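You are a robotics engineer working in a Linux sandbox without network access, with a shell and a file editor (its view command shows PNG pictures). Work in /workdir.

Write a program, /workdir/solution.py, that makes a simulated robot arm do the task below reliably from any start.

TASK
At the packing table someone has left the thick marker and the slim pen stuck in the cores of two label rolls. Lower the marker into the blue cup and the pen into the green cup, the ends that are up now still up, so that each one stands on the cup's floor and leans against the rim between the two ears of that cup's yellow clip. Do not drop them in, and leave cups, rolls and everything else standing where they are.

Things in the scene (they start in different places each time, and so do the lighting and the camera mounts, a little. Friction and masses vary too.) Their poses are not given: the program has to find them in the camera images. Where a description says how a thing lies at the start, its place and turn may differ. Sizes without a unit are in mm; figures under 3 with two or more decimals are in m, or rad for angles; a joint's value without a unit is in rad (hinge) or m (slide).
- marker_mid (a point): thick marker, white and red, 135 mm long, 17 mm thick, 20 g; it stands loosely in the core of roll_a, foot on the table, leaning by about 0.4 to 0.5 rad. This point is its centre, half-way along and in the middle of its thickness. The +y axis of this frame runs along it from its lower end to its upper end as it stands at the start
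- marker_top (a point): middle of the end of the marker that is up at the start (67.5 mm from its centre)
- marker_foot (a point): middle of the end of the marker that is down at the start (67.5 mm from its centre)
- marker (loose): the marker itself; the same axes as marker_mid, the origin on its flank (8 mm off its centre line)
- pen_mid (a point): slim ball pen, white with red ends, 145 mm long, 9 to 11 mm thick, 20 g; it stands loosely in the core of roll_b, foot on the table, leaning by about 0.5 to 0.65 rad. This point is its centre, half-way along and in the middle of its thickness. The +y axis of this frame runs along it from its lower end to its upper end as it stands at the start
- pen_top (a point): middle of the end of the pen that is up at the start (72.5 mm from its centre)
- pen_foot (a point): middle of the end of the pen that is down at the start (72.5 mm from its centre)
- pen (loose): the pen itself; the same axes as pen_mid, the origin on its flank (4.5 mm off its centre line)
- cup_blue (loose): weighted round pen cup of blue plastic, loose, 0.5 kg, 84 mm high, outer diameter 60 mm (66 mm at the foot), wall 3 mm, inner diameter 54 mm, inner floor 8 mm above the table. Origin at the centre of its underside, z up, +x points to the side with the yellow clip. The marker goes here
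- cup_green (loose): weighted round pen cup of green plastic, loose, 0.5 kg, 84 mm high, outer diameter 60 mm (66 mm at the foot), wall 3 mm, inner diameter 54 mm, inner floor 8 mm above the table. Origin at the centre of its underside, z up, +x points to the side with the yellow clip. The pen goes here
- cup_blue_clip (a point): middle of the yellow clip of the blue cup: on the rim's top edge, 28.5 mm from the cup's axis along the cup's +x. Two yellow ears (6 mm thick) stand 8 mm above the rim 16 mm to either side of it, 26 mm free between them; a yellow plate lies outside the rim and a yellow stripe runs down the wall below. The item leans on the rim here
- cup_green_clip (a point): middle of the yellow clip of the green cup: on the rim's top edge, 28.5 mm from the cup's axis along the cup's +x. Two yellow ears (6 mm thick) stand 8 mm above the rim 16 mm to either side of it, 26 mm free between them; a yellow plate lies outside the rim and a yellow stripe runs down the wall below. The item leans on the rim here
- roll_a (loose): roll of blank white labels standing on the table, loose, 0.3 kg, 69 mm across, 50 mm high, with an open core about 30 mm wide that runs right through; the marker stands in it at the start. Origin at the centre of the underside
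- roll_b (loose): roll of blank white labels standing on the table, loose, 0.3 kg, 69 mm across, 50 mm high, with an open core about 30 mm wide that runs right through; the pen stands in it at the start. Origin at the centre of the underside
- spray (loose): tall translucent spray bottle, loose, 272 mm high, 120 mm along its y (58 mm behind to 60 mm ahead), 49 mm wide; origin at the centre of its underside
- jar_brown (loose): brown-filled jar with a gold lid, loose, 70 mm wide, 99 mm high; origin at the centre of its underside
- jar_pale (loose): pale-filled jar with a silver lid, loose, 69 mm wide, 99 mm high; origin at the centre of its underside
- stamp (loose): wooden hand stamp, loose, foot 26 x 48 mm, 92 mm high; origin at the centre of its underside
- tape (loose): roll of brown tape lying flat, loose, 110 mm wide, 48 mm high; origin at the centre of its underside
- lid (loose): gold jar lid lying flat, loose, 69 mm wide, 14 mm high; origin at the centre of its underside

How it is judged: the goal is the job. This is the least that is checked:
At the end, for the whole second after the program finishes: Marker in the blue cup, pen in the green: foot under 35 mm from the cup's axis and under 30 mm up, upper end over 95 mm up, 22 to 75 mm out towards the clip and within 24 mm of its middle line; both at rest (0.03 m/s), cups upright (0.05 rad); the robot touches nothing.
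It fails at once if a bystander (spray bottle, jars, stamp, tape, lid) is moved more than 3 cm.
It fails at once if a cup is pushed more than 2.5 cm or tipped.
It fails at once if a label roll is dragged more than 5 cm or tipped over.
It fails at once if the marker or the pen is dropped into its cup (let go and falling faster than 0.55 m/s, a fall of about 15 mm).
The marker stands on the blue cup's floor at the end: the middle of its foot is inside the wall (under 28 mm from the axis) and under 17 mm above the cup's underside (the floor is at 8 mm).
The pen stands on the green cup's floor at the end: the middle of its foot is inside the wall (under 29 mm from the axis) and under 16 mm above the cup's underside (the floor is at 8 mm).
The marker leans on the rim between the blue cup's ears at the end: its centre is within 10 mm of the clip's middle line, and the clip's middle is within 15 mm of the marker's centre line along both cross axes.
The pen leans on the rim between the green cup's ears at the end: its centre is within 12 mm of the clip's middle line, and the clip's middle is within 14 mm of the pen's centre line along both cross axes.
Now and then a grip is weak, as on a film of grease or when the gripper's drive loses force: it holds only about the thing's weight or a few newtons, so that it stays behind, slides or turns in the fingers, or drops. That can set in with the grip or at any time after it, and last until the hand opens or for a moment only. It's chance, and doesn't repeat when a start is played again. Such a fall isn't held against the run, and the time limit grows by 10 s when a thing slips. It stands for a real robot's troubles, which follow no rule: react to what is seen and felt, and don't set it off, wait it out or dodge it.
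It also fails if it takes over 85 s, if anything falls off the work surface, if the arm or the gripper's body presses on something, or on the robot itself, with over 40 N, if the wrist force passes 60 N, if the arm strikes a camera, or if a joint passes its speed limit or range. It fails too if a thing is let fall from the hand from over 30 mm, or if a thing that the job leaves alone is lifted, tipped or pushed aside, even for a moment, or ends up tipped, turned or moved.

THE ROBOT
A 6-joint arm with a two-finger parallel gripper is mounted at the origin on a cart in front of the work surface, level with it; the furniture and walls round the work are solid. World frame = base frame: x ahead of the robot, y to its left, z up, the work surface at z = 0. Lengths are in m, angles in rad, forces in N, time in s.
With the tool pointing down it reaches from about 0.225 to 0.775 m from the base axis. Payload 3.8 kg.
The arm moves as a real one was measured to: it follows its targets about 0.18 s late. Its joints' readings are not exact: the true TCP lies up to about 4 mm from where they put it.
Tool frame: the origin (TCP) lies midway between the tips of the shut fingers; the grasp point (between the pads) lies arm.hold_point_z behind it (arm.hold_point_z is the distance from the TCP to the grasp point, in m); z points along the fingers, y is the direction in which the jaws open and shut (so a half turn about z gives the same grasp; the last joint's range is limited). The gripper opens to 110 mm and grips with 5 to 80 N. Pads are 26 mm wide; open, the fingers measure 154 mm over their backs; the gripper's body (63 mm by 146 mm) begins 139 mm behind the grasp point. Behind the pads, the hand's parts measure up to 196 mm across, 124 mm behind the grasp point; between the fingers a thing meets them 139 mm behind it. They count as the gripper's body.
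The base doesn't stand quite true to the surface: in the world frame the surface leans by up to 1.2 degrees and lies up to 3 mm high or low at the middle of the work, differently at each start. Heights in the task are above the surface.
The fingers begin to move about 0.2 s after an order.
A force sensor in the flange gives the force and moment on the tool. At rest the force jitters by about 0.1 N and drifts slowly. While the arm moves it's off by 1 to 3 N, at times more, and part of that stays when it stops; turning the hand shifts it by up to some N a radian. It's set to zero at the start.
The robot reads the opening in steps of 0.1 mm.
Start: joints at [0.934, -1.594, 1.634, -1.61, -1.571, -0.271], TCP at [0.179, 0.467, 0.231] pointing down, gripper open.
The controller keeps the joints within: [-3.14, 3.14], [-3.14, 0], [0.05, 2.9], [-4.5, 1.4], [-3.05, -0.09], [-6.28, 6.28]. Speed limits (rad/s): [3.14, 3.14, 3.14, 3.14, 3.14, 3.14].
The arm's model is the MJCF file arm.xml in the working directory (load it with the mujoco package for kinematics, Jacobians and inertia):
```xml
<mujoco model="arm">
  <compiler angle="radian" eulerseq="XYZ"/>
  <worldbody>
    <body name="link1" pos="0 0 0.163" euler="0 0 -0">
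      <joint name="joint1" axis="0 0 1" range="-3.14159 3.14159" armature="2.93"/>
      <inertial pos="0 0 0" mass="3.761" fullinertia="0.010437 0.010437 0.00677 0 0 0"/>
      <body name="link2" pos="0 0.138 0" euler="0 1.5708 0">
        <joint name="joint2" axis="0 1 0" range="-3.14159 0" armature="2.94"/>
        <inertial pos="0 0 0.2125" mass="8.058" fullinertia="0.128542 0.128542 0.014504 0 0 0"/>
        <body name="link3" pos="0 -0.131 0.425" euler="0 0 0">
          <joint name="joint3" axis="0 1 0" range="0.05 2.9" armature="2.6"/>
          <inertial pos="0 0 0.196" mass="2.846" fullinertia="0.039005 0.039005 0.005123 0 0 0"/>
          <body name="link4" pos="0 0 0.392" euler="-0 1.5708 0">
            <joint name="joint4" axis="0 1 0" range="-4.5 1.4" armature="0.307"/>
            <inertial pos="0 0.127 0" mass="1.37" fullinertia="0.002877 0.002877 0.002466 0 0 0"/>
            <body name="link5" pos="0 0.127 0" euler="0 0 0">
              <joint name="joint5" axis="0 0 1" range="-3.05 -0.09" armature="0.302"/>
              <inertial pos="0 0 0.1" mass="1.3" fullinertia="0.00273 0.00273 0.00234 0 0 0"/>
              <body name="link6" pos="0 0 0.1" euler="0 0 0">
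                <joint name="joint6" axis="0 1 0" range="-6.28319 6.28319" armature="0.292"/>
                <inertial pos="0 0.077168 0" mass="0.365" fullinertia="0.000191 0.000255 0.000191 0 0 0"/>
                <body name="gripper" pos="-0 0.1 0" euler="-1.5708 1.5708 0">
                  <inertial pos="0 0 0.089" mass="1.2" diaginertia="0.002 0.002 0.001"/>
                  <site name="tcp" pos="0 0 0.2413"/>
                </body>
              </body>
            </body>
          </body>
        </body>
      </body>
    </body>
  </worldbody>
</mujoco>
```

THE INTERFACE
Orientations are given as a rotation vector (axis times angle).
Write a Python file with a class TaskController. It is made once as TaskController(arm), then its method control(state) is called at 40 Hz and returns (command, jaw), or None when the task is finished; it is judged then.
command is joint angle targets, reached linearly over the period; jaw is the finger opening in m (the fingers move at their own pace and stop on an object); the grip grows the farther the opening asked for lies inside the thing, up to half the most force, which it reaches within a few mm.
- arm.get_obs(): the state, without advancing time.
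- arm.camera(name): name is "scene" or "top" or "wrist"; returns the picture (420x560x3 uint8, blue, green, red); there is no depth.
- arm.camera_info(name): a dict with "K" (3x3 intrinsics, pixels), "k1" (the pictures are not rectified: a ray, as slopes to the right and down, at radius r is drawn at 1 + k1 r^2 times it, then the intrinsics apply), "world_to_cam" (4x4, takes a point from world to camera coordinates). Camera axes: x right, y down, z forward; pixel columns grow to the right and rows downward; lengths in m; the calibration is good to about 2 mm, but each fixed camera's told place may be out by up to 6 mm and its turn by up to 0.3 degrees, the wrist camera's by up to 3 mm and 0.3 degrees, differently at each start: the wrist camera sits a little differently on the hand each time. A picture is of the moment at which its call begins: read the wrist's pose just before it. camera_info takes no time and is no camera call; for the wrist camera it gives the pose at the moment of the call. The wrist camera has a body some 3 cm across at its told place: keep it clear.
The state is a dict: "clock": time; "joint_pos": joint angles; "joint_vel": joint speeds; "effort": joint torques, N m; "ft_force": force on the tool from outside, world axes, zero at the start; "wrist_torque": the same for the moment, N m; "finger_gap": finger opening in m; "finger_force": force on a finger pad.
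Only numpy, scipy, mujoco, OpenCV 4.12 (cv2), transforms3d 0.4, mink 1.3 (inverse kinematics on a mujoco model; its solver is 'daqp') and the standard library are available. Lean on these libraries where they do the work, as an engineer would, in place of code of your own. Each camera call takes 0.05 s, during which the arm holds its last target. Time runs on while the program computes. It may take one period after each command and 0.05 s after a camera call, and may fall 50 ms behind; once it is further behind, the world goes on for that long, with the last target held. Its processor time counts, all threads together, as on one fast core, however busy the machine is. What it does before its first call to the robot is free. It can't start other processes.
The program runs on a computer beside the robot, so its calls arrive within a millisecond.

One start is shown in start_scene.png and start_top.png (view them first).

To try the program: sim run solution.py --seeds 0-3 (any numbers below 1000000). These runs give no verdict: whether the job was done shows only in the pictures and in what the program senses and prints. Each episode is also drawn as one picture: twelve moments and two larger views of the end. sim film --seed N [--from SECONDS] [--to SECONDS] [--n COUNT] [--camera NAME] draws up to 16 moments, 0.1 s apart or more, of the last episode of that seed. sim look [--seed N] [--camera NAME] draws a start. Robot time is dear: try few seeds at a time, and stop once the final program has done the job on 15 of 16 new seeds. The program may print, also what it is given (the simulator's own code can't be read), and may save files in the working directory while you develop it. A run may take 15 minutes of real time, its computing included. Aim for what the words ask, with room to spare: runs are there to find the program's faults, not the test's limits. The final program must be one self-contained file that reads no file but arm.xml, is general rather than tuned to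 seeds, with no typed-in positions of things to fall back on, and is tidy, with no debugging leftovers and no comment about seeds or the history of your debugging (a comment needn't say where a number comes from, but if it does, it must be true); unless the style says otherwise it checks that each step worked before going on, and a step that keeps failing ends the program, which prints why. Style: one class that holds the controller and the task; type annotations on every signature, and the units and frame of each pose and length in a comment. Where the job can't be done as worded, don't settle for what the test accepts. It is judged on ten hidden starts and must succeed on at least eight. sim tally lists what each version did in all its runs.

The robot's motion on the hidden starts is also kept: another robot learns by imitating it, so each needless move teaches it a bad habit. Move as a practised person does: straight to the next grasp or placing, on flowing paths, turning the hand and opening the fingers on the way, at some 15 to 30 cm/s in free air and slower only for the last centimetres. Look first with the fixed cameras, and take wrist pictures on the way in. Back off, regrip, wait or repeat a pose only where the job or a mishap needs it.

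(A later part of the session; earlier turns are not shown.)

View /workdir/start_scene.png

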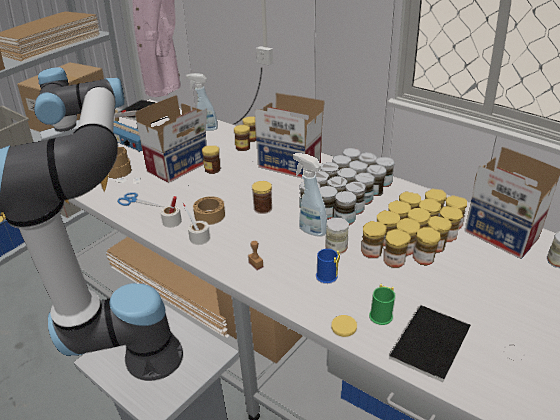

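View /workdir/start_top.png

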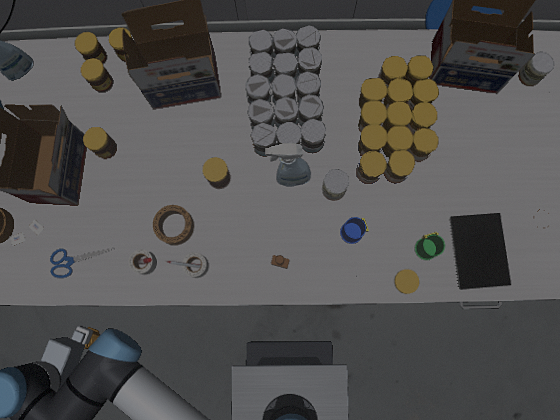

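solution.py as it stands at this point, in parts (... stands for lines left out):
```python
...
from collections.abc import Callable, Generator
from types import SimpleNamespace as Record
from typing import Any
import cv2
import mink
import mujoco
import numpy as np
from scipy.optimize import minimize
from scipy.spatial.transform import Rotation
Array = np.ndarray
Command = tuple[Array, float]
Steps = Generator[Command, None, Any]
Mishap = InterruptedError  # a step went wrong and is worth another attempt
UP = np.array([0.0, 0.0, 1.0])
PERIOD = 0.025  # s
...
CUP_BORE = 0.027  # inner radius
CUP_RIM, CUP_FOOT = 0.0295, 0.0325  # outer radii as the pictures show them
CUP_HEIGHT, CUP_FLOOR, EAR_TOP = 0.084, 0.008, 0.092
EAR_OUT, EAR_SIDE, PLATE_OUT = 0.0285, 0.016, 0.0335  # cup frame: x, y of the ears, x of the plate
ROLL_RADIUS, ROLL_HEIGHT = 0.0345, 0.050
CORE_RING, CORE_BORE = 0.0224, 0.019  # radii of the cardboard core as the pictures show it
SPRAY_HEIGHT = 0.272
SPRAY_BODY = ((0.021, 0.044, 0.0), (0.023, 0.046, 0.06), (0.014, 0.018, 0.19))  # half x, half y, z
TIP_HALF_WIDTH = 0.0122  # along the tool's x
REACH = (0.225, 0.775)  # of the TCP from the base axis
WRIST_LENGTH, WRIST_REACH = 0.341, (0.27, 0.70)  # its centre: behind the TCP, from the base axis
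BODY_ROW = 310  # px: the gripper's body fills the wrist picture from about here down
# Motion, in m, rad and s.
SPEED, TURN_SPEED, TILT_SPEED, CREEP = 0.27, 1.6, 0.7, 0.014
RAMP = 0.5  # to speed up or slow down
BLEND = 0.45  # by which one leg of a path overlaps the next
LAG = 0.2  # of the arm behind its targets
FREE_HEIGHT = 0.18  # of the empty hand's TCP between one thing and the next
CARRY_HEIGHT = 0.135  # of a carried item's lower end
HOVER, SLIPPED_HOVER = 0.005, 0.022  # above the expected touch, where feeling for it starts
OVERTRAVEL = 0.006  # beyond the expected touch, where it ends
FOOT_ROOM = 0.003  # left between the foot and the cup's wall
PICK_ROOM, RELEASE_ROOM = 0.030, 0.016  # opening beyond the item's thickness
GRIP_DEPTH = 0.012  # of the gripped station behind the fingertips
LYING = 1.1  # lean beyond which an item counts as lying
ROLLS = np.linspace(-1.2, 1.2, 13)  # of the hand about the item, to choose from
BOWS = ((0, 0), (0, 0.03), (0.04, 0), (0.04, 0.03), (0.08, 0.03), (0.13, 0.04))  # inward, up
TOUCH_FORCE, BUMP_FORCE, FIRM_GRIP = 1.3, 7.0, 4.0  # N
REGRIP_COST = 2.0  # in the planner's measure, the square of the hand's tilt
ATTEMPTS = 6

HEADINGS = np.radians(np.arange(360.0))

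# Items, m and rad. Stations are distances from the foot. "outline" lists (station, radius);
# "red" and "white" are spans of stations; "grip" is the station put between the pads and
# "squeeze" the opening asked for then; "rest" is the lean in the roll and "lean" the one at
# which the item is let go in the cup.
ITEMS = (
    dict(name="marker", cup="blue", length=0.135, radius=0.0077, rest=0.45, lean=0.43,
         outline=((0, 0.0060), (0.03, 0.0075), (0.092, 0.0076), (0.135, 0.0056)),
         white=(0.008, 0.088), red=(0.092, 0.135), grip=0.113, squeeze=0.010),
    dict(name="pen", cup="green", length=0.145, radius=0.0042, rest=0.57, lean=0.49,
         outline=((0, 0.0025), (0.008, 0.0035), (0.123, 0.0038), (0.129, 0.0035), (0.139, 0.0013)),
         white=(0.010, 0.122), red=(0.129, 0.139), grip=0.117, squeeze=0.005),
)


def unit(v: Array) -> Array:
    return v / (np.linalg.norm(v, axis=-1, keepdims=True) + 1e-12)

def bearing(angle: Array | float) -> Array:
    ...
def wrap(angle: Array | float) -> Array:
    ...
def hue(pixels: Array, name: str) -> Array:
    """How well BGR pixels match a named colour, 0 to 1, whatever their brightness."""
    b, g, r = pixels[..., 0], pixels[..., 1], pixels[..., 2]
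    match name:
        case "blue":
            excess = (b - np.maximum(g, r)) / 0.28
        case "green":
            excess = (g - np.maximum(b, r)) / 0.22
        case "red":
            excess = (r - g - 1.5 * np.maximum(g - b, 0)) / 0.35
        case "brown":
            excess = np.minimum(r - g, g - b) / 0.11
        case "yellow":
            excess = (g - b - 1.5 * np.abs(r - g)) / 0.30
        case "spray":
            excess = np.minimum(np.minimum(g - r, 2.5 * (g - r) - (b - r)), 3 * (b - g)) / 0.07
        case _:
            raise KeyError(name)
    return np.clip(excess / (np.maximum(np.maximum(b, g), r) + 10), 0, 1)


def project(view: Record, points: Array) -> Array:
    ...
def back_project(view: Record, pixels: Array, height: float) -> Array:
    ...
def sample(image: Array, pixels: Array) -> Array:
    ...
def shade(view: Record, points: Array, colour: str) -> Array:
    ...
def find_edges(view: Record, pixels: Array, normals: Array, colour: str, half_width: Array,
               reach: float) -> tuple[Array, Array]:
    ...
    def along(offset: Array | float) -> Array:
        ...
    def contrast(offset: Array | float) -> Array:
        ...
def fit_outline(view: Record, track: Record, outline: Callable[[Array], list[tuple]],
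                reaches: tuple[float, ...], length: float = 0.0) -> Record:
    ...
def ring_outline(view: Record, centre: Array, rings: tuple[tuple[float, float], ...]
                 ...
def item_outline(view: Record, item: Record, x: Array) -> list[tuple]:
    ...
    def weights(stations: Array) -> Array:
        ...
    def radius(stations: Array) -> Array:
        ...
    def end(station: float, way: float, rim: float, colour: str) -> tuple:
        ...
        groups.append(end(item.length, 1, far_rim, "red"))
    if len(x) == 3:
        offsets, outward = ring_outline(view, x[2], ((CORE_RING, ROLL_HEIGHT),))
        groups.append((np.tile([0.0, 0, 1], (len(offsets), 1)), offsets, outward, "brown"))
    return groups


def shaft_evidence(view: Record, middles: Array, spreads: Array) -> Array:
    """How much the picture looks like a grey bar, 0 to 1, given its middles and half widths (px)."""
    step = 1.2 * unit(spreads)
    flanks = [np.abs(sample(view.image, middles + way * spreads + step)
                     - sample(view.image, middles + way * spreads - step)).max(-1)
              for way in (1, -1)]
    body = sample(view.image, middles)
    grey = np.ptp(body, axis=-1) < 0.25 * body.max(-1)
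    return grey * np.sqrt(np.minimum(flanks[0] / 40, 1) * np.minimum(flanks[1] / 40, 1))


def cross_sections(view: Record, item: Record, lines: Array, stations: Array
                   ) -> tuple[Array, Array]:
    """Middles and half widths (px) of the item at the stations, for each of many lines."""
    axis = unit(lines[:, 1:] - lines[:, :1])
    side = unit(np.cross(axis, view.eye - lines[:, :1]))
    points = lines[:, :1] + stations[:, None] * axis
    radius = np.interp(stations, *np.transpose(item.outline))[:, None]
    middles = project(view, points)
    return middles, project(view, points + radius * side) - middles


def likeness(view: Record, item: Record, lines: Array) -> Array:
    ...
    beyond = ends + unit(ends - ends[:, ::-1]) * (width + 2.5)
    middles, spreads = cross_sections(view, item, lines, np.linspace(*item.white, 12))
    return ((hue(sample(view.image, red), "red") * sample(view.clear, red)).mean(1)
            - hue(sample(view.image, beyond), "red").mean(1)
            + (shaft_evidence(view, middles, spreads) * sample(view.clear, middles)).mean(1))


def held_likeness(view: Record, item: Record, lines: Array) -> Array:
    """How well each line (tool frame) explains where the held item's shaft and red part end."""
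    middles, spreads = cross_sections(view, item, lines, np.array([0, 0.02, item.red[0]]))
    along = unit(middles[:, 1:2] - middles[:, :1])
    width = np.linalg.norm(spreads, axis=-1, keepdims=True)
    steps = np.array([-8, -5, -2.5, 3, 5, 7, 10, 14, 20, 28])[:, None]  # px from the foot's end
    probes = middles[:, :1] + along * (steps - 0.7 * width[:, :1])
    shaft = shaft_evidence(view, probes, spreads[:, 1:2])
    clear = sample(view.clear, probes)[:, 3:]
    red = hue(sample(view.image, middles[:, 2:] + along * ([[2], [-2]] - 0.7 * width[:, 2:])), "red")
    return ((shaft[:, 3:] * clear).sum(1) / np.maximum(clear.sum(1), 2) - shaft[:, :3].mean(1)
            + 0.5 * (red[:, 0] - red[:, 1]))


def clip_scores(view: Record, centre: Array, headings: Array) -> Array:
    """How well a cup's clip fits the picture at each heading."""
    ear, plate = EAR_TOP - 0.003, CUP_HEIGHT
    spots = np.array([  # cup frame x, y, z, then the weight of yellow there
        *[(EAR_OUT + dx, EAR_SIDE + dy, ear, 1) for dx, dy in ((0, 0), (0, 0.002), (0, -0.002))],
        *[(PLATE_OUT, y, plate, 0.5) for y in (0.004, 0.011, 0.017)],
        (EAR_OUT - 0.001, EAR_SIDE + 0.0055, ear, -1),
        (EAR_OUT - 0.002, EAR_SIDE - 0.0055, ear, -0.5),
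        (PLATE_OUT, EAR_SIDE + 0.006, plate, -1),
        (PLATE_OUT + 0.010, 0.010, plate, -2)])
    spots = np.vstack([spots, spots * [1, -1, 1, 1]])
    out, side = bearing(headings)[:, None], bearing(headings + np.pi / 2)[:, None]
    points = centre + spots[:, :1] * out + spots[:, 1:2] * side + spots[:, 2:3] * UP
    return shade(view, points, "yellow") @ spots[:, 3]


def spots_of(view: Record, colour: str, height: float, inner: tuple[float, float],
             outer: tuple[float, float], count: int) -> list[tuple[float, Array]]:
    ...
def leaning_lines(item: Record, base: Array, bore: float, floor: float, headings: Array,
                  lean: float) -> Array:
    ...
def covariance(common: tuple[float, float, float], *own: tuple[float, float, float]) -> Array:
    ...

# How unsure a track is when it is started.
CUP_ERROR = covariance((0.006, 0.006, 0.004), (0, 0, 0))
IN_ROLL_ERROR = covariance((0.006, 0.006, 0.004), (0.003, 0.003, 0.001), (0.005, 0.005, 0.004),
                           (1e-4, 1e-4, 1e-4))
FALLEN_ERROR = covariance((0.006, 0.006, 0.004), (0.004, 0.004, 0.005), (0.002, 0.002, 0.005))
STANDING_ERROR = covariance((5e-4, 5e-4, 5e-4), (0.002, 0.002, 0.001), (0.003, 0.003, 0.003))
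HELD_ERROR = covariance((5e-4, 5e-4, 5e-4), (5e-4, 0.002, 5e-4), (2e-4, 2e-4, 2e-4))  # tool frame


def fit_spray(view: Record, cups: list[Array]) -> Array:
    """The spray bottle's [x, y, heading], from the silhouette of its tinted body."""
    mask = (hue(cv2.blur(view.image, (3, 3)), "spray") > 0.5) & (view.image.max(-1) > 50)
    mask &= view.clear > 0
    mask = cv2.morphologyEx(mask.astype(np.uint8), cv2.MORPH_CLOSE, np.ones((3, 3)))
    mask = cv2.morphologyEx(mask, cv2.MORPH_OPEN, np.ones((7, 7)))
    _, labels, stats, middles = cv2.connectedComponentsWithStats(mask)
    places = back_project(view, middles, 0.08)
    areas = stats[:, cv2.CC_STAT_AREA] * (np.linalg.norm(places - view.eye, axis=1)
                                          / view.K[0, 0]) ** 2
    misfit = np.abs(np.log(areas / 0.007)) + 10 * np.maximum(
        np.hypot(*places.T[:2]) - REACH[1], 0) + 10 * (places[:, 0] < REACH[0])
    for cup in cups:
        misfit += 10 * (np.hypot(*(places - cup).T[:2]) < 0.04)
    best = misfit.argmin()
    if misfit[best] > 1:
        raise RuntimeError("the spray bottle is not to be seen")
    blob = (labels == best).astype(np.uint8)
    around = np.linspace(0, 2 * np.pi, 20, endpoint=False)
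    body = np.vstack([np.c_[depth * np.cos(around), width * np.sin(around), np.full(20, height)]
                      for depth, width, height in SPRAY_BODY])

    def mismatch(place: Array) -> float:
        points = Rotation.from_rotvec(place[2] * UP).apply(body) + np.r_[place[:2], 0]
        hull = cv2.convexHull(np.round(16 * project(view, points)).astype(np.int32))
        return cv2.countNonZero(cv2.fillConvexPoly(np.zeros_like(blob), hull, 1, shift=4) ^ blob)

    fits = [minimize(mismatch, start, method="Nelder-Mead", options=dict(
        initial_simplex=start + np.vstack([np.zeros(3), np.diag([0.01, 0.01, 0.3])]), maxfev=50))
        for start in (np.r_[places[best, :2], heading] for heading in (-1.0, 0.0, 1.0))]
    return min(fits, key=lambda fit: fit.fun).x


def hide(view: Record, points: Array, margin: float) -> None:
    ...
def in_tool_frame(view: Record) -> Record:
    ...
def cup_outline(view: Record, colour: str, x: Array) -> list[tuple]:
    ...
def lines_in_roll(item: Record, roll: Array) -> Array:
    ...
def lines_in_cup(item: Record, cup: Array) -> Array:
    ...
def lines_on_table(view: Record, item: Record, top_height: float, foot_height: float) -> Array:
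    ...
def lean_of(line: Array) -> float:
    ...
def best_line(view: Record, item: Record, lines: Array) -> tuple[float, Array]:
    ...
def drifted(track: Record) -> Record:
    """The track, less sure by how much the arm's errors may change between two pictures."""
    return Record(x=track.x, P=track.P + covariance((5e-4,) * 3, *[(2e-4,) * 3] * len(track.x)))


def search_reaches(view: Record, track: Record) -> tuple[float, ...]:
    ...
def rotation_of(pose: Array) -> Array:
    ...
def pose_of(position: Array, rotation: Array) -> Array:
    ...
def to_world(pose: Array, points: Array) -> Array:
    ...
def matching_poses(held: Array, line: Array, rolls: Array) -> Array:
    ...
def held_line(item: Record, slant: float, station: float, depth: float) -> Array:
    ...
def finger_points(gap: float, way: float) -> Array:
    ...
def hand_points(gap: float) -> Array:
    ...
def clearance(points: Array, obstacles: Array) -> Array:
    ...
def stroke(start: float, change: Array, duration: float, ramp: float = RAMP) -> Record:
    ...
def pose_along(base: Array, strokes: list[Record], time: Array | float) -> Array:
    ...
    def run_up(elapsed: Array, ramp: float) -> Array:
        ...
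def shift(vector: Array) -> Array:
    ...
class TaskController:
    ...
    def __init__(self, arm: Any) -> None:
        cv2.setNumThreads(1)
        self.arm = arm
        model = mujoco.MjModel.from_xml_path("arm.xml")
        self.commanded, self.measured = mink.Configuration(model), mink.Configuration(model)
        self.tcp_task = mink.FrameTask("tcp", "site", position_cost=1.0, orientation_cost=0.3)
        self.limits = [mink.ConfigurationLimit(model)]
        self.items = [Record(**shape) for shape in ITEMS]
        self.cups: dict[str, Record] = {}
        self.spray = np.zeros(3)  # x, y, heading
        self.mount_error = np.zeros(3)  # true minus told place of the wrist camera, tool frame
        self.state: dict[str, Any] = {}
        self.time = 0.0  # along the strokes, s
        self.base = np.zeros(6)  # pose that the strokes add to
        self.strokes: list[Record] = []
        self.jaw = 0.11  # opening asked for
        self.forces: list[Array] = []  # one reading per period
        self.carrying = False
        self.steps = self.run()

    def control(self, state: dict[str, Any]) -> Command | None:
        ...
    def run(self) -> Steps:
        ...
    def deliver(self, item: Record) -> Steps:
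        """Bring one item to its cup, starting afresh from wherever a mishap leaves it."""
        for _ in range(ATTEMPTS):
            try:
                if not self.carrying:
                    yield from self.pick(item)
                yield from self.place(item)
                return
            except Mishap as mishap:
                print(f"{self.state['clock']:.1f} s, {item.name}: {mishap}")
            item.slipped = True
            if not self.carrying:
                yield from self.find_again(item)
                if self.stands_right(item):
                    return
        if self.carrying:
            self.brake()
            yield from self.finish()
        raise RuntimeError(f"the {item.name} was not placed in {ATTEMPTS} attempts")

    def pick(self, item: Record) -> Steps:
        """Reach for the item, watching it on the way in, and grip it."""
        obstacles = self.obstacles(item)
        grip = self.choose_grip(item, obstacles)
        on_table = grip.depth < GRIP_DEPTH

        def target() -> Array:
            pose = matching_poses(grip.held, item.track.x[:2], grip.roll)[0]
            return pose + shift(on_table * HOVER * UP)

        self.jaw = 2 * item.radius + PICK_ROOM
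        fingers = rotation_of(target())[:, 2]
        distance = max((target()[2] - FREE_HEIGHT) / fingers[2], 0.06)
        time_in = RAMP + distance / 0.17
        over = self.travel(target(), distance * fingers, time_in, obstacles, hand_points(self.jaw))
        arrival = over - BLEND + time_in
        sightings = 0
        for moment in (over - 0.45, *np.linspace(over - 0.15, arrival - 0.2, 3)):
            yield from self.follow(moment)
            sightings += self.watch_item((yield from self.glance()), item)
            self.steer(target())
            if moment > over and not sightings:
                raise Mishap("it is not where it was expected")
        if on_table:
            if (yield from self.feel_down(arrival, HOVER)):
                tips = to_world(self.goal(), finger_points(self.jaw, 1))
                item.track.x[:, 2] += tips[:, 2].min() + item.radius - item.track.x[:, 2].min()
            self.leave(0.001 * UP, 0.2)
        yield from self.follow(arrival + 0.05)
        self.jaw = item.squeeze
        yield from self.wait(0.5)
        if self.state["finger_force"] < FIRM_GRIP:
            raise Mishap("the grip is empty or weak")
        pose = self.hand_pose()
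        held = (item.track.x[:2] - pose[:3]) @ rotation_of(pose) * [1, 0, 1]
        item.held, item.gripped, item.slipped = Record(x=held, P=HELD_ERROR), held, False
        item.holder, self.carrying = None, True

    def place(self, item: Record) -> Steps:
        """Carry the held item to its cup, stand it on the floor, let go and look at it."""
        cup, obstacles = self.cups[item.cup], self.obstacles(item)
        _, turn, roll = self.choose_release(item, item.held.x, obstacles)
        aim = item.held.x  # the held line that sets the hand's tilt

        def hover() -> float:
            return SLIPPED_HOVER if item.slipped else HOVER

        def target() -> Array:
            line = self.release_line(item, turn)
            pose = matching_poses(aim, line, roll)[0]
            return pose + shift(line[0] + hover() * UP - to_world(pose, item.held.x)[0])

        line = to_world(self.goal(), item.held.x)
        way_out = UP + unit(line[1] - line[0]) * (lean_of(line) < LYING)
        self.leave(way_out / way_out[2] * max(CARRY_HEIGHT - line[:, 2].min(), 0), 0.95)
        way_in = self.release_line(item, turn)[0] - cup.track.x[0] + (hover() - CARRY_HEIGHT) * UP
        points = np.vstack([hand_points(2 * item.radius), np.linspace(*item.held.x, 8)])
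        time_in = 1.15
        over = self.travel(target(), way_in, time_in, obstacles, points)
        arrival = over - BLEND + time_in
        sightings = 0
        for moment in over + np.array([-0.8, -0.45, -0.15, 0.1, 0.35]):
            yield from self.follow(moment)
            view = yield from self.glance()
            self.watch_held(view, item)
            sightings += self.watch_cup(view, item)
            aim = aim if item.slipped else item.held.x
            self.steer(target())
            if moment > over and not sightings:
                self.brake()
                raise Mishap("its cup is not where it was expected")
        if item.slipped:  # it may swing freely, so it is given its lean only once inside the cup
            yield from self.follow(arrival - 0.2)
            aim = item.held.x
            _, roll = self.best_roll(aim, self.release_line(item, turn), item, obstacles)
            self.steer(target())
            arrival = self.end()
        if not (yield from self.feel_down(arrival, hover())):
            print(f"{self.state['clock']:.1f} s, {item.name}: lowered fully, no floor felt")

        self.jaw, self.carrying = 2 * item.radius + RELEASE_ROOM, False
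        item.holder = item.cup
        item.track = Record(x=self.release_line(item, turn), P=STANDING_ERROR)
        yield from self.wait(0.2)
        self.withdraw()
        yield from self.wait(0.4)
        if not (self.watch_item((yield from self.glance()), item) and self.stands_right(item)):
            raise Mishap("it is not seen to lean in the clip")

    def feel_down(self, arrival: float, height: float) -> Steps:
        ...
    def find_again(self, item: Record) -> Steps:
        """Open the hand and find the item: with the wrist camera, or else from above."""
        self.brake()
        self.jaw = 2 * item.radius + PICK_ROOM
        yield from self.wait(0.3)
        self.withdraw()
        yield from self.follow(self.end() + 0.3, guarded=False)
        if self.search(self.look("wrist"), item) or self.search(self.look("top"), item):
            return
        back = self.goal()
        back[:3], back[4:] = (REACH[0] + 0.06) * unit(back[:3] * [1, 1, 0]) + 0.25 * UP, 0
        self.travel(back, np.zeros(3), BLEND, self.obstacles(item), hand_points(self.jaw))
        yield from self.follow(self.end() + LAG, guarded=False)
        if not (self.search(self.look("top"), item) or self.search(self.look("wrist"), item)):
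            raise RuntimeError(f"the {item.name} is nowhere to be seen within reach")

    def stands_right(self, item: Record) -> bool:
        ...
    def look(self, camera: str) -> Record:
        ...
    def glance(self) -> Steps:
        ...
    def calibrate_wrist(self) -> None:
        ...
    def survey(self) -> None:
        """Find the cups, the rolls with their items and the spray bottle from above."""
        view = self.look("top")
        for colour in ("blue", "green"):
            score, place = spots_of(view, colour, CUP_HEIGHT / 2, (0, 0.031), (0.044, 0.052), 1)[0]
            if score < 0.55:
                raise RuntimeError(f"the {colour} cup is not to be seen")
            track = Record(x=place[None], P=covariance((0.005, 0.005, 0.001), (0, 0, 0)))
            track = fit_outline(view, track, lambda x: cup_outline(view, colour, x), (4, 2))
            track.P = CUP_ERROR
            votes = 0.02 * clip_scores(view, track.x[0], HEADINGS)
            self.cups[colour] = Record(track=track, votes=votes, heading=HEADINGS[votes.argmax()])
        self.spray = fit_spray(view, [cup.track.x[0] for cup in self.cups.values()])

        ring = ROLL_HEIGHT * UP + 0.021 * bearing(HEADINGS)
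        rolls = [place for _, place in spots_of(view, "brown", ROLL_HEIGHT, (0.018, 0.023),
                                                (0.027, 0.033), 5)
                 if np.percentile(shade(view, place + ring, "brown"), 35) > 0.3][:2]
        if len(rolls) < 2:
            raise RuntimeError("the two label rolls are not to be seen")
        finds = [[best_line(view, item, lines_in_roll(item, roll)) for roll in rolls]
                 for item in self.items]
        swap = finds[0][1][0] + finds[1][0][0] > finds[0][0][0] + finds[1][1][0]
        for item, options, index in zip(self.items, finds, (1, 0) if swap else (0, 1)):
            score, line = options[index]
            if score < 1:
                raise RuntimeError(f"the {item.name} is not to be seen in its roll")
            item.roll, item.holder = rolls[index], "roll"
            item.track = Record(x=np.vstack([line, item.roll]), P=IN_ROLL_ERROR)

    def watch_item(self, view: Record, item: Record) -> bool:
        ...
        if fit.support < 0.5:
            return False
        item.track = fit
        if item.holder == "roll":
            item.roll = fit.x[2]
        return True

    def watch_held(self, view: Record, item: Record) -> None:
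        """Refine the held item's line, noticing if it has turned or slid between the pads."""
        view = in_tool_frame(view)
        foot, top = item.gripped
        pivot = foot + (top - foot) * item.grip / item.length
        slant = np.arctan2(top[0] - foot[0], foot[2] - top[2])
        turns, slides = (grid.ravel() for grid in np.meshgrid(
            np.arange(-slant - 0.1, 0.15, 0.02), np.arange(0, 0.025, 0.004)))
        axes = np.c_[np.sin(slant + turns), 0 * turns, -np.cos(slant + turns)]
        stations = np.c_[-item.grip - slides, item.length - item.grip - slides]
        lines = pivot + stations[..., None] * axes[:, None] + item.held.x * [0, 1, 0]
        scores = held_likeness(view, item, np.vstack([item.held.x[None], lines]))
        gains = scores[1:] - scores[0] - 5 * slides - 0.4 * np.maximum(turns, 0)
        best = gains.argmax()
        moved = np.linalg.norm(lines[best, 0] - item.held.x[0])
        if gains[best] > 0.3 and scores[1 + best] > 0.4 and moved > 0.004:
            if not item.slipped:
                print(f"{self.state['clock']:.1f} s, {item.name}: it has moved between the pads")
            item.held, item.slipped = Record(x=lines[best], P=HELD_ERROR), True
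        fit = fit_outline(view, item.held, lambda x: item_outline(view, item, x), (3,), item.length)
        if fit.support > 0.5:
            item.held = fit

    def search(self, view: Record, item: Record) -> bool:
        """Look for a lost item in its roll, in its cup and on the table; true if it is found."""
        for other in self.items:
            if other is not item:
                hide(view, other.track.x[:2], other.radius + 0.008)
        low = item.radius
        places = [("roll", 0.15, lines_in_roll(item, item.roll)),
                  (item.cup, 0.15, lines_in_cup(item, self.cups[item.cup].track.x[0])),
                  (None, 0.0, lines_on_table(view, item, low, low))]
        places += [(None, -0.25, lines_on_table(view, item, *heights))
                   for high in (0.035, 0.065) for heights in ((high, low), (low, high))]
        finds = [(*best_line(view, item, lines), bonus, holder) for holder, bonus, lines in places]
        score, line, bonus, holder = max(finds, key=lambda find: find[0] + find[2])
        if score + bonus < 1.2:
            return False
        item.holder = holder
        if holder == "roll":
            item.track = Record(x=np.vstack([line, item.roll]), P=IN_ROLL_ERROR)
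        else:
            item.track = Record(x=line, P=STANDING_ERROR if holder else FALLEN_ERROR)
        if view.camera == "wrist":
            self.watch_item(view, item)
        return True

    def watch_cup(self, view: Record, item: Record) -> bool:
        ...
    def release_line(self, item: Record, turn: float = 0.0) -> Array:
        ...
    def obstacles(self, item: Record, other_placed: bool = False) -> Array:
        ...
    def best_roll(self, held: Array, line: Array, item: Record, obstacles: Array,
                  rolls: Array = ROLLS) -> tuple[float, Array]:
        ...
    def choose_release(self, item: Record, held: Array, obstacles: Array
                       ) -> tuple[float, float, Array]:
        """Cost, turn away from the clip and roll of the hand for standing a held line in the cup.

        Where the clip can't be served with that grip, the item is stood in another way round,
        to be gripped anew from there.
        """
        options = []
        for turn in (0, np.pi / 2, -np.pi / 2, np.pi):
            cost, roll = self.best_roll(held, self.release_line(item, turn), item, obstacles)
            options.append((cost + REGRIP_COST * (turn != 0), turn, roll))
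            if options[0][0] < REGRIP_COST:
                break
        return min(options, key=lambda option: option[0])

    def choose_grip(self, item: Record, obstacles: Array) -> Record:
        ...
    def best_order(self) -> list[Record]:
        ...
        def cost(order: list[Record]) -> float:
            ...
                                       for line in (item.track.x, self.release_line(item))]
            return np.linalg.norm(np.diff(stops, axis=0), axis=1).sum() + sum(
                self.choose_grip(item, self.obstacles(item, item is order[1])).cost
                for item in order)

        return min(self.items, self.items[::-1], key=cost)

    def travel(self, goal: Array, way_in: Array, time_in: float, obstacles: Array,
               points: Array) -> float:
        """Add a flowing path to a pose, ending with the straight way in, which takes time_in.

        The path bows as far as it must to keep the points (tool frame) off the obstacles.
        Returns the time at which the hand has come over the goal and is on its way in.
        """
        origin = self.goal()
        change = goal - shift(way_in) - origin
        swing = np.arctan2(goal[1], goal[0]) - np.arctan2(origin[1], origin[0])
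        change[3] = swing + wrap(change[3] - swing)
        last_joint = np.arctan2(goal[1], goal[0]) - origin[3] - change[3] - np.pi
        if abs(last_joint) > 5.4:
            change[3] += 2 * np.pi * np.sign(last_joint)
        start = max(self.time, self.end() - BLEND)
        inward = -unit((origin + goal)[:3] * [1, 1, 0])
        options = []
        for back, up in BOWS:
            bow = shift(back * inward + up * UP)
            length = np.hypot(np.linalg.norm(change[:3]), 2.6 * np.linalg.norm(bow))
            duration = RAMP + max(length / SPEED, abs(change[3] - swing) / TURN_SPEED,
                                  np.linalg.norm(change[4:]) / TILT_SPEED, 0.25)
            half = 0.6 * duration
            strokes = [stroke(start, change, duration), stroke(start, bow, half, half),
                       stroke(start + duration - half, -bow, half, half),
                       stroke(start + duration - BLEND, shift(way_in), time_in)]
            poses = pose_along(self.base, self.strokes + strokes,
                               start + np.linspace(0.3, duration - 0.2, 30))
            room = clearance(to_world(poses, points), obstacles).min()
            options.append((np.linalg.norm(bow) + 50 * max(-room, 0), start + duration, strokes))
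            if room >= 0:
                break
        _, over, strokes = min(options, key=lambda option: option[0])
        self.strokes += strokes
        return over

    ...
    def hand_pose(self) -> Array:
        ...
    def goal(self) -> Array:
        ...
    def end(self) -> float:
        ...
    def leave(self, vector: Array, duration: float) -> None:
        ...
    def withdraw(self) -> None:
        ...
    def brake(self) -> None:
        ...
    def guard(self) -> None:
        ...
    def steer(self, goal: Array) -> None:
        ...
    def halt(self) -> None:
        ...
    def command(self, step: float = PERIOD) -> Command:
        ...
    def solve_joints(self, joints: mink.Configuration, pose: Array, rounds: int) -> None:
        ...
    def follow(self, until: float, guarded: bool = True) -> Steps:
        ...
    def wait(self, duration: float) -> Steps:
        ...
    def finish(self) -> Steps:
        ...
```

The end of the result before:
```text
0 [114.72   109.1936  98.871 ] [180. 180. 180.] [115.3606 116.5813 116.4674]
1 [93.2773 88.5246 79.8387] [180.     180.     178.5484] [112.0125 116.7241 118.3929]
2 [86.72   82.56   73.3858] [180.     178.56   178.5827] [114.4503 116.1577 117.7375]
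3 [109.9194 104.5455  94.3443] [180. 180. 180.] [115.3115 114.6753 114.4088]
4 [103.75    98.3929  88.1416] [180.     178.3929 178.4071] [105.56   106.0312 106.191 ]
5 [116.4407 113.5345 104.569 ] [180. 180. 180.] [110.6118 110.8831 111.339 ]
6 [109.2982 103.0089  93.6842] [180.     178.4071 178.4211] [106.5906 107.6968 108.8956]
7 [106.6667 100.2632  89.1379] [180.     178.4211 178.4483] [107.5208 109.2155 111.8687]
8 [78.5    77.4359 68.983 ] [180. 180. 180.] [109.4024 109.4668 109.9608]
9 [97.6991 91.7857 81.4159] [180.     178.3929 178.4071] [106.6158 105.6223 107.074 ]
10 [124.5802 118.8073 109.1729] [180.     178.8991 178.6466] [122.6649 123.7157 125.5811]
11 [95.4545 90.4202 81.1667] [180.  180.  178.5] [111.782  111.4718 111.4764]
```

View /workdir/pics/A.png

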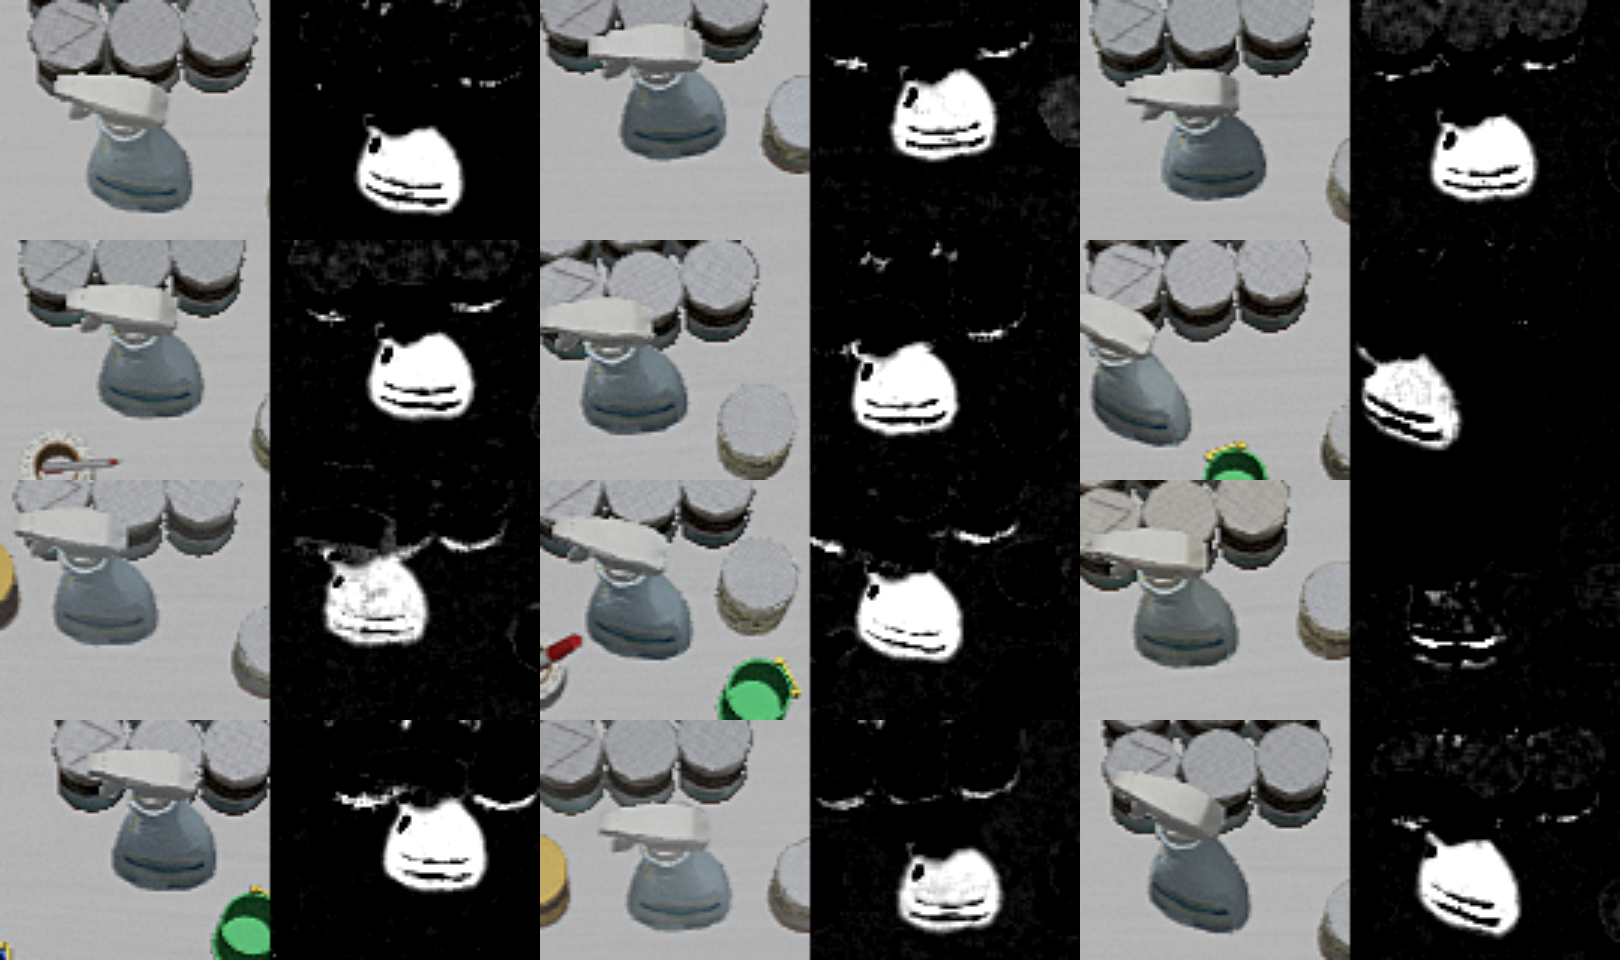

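```bash
cd /workdir; cat > ed.py <<'E'
s=open('solution.py').read()
def rep(a,b):
    global s
    assert s.count(a)==1,(s.count(a),a); s=s.replace(a,b)
def between(a,b,new):
    global s
    i=s.index(a);j=s.index(b,i);s=s[:i]+new+s[j:]
def save(): open('solution.py','w').write(s)
E
python - <<'E'
exec(open('ed.py').read())
between('        case "spray":','        case _:','')
between("def fit_spray(","    _, labels, stats",'''def fit_spray(view: Record, cups: list[Array]) -> Array:
    """The spray bottle's [x, y, heading], from the silhouette of its dusky, bluish body."""
    smooth = cv2.blur(view.image, (3, 3))
    blue, green, red = cv2.split(smooth)
    mask = ((green > 40) & (green < 150) & (green > 0.99 * red) & (blue > 0.93 * green)
            & (hue(smooth, "blue") < 0.9) & (view.clear > 0))
    mask = cv2.morphologyEx(mask.astype(np.uint8), cv2.MORPH_CLOSE, np.ones((3, 3)))
    mask = cv2.morphologyEx(mask, cv2.MORPH_OPEN,
                            cv2.getStructuringElement(cv2.MORPH_ELLIPSE, (15, 15)))
''')
rep('''    misfit = np.abs(np.log(areas / 0.007)) + 10 * np.maximum(
        np.hypot(*places.T[:2]) - REACH[1], 0) + 10 * (places[:, 0] < REACH[0])
''','''    tints = np.bincount(labels.ravel(), (green / (red + 1)).ravel()) / stats[:, cv2.CC_STAT_AREA]
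    misfit = (np.abs(np.log(areas / 0.007)) + 10 * np.maximum(1.04 - tints, 0)
              + 10 * np.maximum(np.hypot(*places.T[:2]) - REACH[1], 0)
              + 10 * (places[:, 0] < REACH[0]))
''')
rep("    if misfit[best] > 1:","    if misfit[best] > 1.5:")
rep("white=(0.008, 0.088)","white=(0.020, 0.088)");rep("white=(0.010, 0.122)","white=(0.042, 0.122)")
between("def shaft_evidence(","def cross_sections(",'''def shaft_evidence(view: Record, middles: Array, spreads: Array) -> Array:
    """How much the picture looks like a shaft, 0 to 1, given its middles and half widths (px).

    A shaft has an edge on either flank and is grey, or red where it carries a label.
    """
    step = 1.2 * unit(spreads)
    flanks = [np.abs(sample(view.image, middles + way * spreads + step)
                     - sample(view.image, middles + way * spreads - step)).max(-1)
              for way in (1, -1)]
    body = sample(view.image, middles)
    plain = (np.ptp(body, axis=-1) < 0.22 * body.max(-1)) | (hue(body, "red") > 0.5)
    return plain * np.sqrt(np.prod(np.clip((np.array(flanks) - 4) / 24, 0, 1), 0))


''')
between("def held_likeness(","def clip_scores(",'''def held_likeness(view: Record, item: Record, lines: Array) -> Array:
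    """How well each line (tool frame) explains the held item's shaft and where its red begins.

    The score grows with each px of length on which a shaft is seen and falls where none is.
    """
    middles, spreads = cross_sections(view, item, lines, np.linspace(-0.004, item.grip - 0.01, 30))
    lengths = np.linalg.norm(np.gradient(middles, axis=1), axis=-1) * sample(view.clear, middles)
    shaft = np.max([(shaft_evidence(view, middles + aside * unit(spreads), spreads) - 0.35)
                    * lengths for aside in (-1.5, 0, 1.5)], 0).sum(1)
    border, _ = cross_sections(view, item, lines, item.red[0] - item.radius + np.array([0.004, -0.004]))
    red = hue(sample(view.image, border), "red")
    return shaft + 3 * (red[:, 0] - red[:, 1])


''')
between("    def watch_held(","    def search(",'''    def seen_slip(self, view: Record, item: Record) -> Array | None:
        """The held item's new line (tool frame) if it has turned or slid between the pads."""
        foot, top = item.gripped
        pivot = foot + (top - foot) * item.grip / item.length
        slant = np.arctan2(top[0] - foot[0], foot[2] - top[2])
        turns, slides = (grid.ravel() for grid in np.meshgrid(
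            np.arange(-slant, 0.15, 0.035), np.arange(0, 0.025, 0.006)))
        axes = np.c_[np.sin(slant + turns), 0 * turns, -np.cos(slant + turns)]
        stations = np.c_[-item.grip - slides, item.length - item.grip - slides]
        lines = pivot + stations[..., None] * axes[:, None]
        scores = held_likeness(in_tool_frame(view), item, np.vstack([item.held[None], lines]))
        gains = scores[1:] - scores[0] - 60 * slides - 6 * np.maximum(turns, 0)
        line = lines[gains.argmax()]
        return line if gains.max() > 2 and np.linalg.norm(line[0] - item.held[0]) > 0.005 else None

    def check_hold(self, view: Record, item: Record) -> Steps:
        """Raise a mishap if this picture and a second one agree that the held item has moved."""
        first = self.seen_slip(view, item)
        if first is None:
            return
        yield from self.follow(self.time + 0.05)
        second = self.seen_slip((yield from self.glance()), item)
        if second is not None and (first - item.held)[0] @ (second - item.held)[0] > 0:
            item.held = second
            self.brake()
            raise Mishap("it has moved between the pads")

''')
rep("item.held, item.gripped, item.slipped = Record(x=held, P=HELD_ERROR), held, False","item.held, item.gripped, item.doubtful = held, held, False")
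rep("            item.slipped = True\n","            item.doubtful = True\n")
s=s.replace("item.held.x","item.held")
between("HELD_ERROR =","\n\n\n","");s=s.replace("\n\n\n\n","\n\n\n")
between("        _, turn, roll = self.choose_release(item, item.held","        if not (yield from self.feel_down(arrival, hover",'''        hover = DOUBTFUL_HOVER if item.doubtful else HOVER
        _, turn, roll = self.choose_release(item, item.gripped, obstacles)

        def target(aim: Array) -> Array:
            """The pose with the foot hovering over its place; the held line aim sets the tilt."""
            line = self.release_line(item, turn)
            pose = matching_poses(aim, line, roll)[0]
            return pose + shift(line[0] + hover * UP - to_world(pose, item.held)[0])

        line = to_world(self.goal(), item.held)
        way_out = UP + unit(line[1] - line[0]) * (lean_of(line) < LYING)
        rise = CARRY_HEIGHT - line[:, 2].min()
        if rise > 0.005:
            self.leave(way_out / way_out[2] * rise, 0.95)
        way_in = self.release_line(item, turn)[0] - cup.track.x[0] + (hover - CARRY_HEIGHT) * UP
        points = np.vstack([hand_points(2 * item.radius), np.linspace(*item.held, 8)])
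        time_in = 1.15
        over = self.travel(target(item.gripped), way_in, time_in, obstacles, points)
        arrival = over - BLEND + time_in
        sightings = 0
        for moment in over + np.array([-0.8, -0.45, -0.15, 0.1, 0.35]):
            yield from self.follow(moment)
            view = yield from self.glance()
            sightings += self.watch_cup(view, item)
            self.steer(target(item.gripped))
            if moment < over + 0.2:
                yield from self.check_hold(view, item)
            if moment > over and not sightings:
                self.halt()
                raise Mishap("its cup is not where it was expected")
        if item.held is not item.gripped:  # it may swing freely: give it its lean inside the cup
            yield from self.follow(arrival - 0.2)
            _, roll = self.best_roll(item.held, self.release_line(item, turn), item, obstacles)
            self.steer(target(item.held))
            arrival = self.end()
''')
rep("feel_down(arrival, hover()))","feel_down(arrival, hover))")
rep("HOVER, SLIPPED_HOVER = 0.005, 0.022  # above the expected touch, where feeling for it starts","HOVER = 0.005  # above the expected touch, where feeling for it starts\nDOUBTFUL_HOVER = 0.018  # the same after a mishap")
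rep("PICK_ROOM, RELEASE_ROOM = 0.030, 0.016  #","JAW_ROOM = 0.028  #");s=s.replace("PICK_ROOM","JAW_ROOM").replace("RELEASE_ROOM","JAW_ROOM")
rep("yield from self.wait(0.4)\n        if not (self.watch","yield from self.wait(0.45)\n        if not (self.watch")
rep('''            if moment > over and not sightings:
                raise Mishap("it is not where''','''            if moment > over - 0.3 and not sightings and (item.holder is None or moment > over):
                self.halt()
                raise Mishap("it is not where''')
rep("covariance((5e-4,) * 3, *[(2e-4,) * 3]","covariance((1e-3, 1e-3, 5e-4), *[(2e-4,) * 3]")
rep('''        finds = [(*best_line(view, item, lines), bonus, holder) for holder, bonus, lines in places]
        score, line, bonus, holder = max(finds, key=lambda find: find[0] + find[2])
        if score + bonus < 1.2:
            return False
''','''        finds = []
        for holder, bonus, lines in places:
            scores = likeness(view, item, lines) + bonus
            if holder is None:  # what covered the table from the start is not the item
                bare = sample(self.first_view.image, project(
                    self.first_view, np.linspace(lines[:, 0], lines[:, 1], 8, axis=1)))
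                scores -= 0.6 * (np.abs(bare - 175).max(-1) > 30).mean(1)
            finds.append((scores.max(), lines[scores.argmax()], holder))
        score, line, holder = max(finds, key=lambda find: find[0])
        if score < SURE_FIND:
            return False
''')
rep('''        view = self.look("top")
        for colour''','''        view = self.first_view = self.look("top")
        for colour''')
rep("        self.mount_error = np.zeros(3)","        self.first_view = Record()  # from above, before anything has moved\n        self.mount_error = np.zeros(3)")
rep("ATTEMPTS = 6\n","BLOCKED = 0.012  # an intrusion into the obstacles' margins that is refused\nSURE_FIND = 1.3  # likeness from which a lost item counts as found\nATTEMPTS = 6\n")
rep('''start + np.linspace(0.3, duration - 0.2, 30))''','''start + np.linspace(0.3, duration + 0.2, 32))''')
rep('''            options.append((np.linalg.norm(bow) + 50 * max(-room, 0), start + duration, strokes))''','''            options.append((np.linalg.norm(bow) + 50 * max(-room, 0), room, duration, strokes))''')
rep('''        _, over, strokes = min(options, key=lambda option: option[0])
        self.strokes += strokes
        return over
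''','''        _, room, duration, strokes = min(options, key=lambda option: option[0])
        if min(room, clearance(to_world(goal, points[:-8]), obstacles)) < -BLOCKED:
            raise RuntimeError("there is no free way for the hand")
        self.strokes += strokes
        return start + duration
''')
save()
E
grep -n "def travel" -A45 solution.py | head -5
```

```text
1031:    def travel(self, goal: Array, way_in: Array, time_in: float, obstacles: Array,
1032-               points: Array) -> float:
1033-        """Add a flowing path to a pose, ending with the straight way in, which takes time_in.
1034-
1035-        The path bows as far as it must to keep the points (tool frame) off the obstacles.
```

```bash
cd /workdir; wc solution.py; grep -n "^def \|^    def \|^class " solution.py | awk -F'[:(]' '{printf "%s:%s ", $1,$2}'; python - <<'E'
exec(open('ed.py').read())
rep('''               points: Array) -> float:''','''               held: Array | None = None) -> float:''')
rep("to keep the points (tool frame) off the obstacles.","to keep the hand and any held line off the obstacles.")
rep('''                               start + np.linspace(0.3, duration + 0.2, 32))
            room = clearance(to_world(poses, points), obstacles).min()
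''','''                               start + np.linspace(0.3, duration - 0.2, 30))
            room = clearance(to_world(poses, points), obstacles).min()
''')
rep('''        options = []
        for back, up in BOWS:''','''        hand = hand_points(self.jaw)
        points = hand if held is None else np.vstack([hand, np.linspace(*held, 8)])
        options = []
        for back, up in BOWS:''')
rep('''        if min(room, clearance(to_world(goal, points[:-8]), obstacles)) < -BLOCKED:''','''        descent = to_world(np.linspace(goal - shift(way_in), goal, 6), hand)
        if min(room, clearance(descent, obstacles).min()) < -BLOCKED:''')
rep("time_in, obstacles, hand_points(self.jaw))","time_in, obstacles)")
rep("self.obstacles(item), hand_points(self.jaw))","self.obstacles(item))")
rep("        points = np.vstack([hand_points(2 * item.radius), np.linspace(*item.held, 8)])\n","")
rep("time_in, obstacles, points)","time_in, obstacles, item.held)")
save()
E
mkdir -p lk; for i in $(seq 100 139); do f=$(sim look --seed $i --camera top | sed 's/picture: //'); mv $f lk/$i.png; done; sim tally | tail -3
```

```text
 1154  7274 59237 solution.py
84:def unit 88:def bearing 93:def wrap 97:def hue 116:def project 124:def back_project 132:def sample 139:def shade 145:def find_edges 153:    def along 156:    def contrast 176:def fit_outline 218:def ring_outline 234:def item_outline 240:    def weights 244:    def radius 247:    def end 269:def shaft_evidence 283:def cross_sections 294:def likeness 307:def held_likeness 321:def clip_scores 337:def spots_of 359:def leaning_lines 368:def covariance 382:def fit_spray 409:    def mismatch 420:def hide 427:def in_tool_frame 434:def cup_outline 441:def lines_in_roll 446:def lines_in_cup 453:def lines_on_table 468:def lean_of 473:def best_line 478:def drifted 483:def search_reaches 489:def rotation_of 497:def pose_of 506:def to_world 511:def matching_poses 525:def held_line 534:def finger_points 541:def hand_points 551:def clearance 559:def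 stroke 564:def pose_along 566:    def run_up 579:def shift 584:class TaskController 587:    def __init__ 608:    def control 619:    def run 630:    def deliver 650:    def pick 689:    def place 739:    def feel_down 754:    def find_again 770:    def stands_right 782:    def look 804:    def glance 811:    def calibrate_wrist 831:    def survey 861:    def watch_item 873:    def seen_slip 888:    def check_hold 900:    def search 931:    def watch_cup 947:    def release_line 956:    def obstacles 972:    def best_roll 988:    def choose_release 1003:    def choose_grip 1020:    def best_order 1031:    def travel 1071:    def hand_pose 1077:    def goal 1081:    def end 1085:    def leave 1088:    def withdraw 1095:    def brake 1102:    def guard 1115:    def steer 1122:    def halt 1128:    def command 1137:    def solve_joints 1144:    def follow 1150:    def wait 1153:    def finish version 4, dbg.py: 1 runs, on seeds 4; peak wrist force 4 N, highest fall 0 mm, largest shift of a thing to be left alone 0 mm
version 5, dbg.py: 5 runs, on seeds 5-9; peak wrist force 65 N, highest fall 68 mm, largest shift of a thing to be left alone 403 mm
The program as it stands hasn't run.
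```

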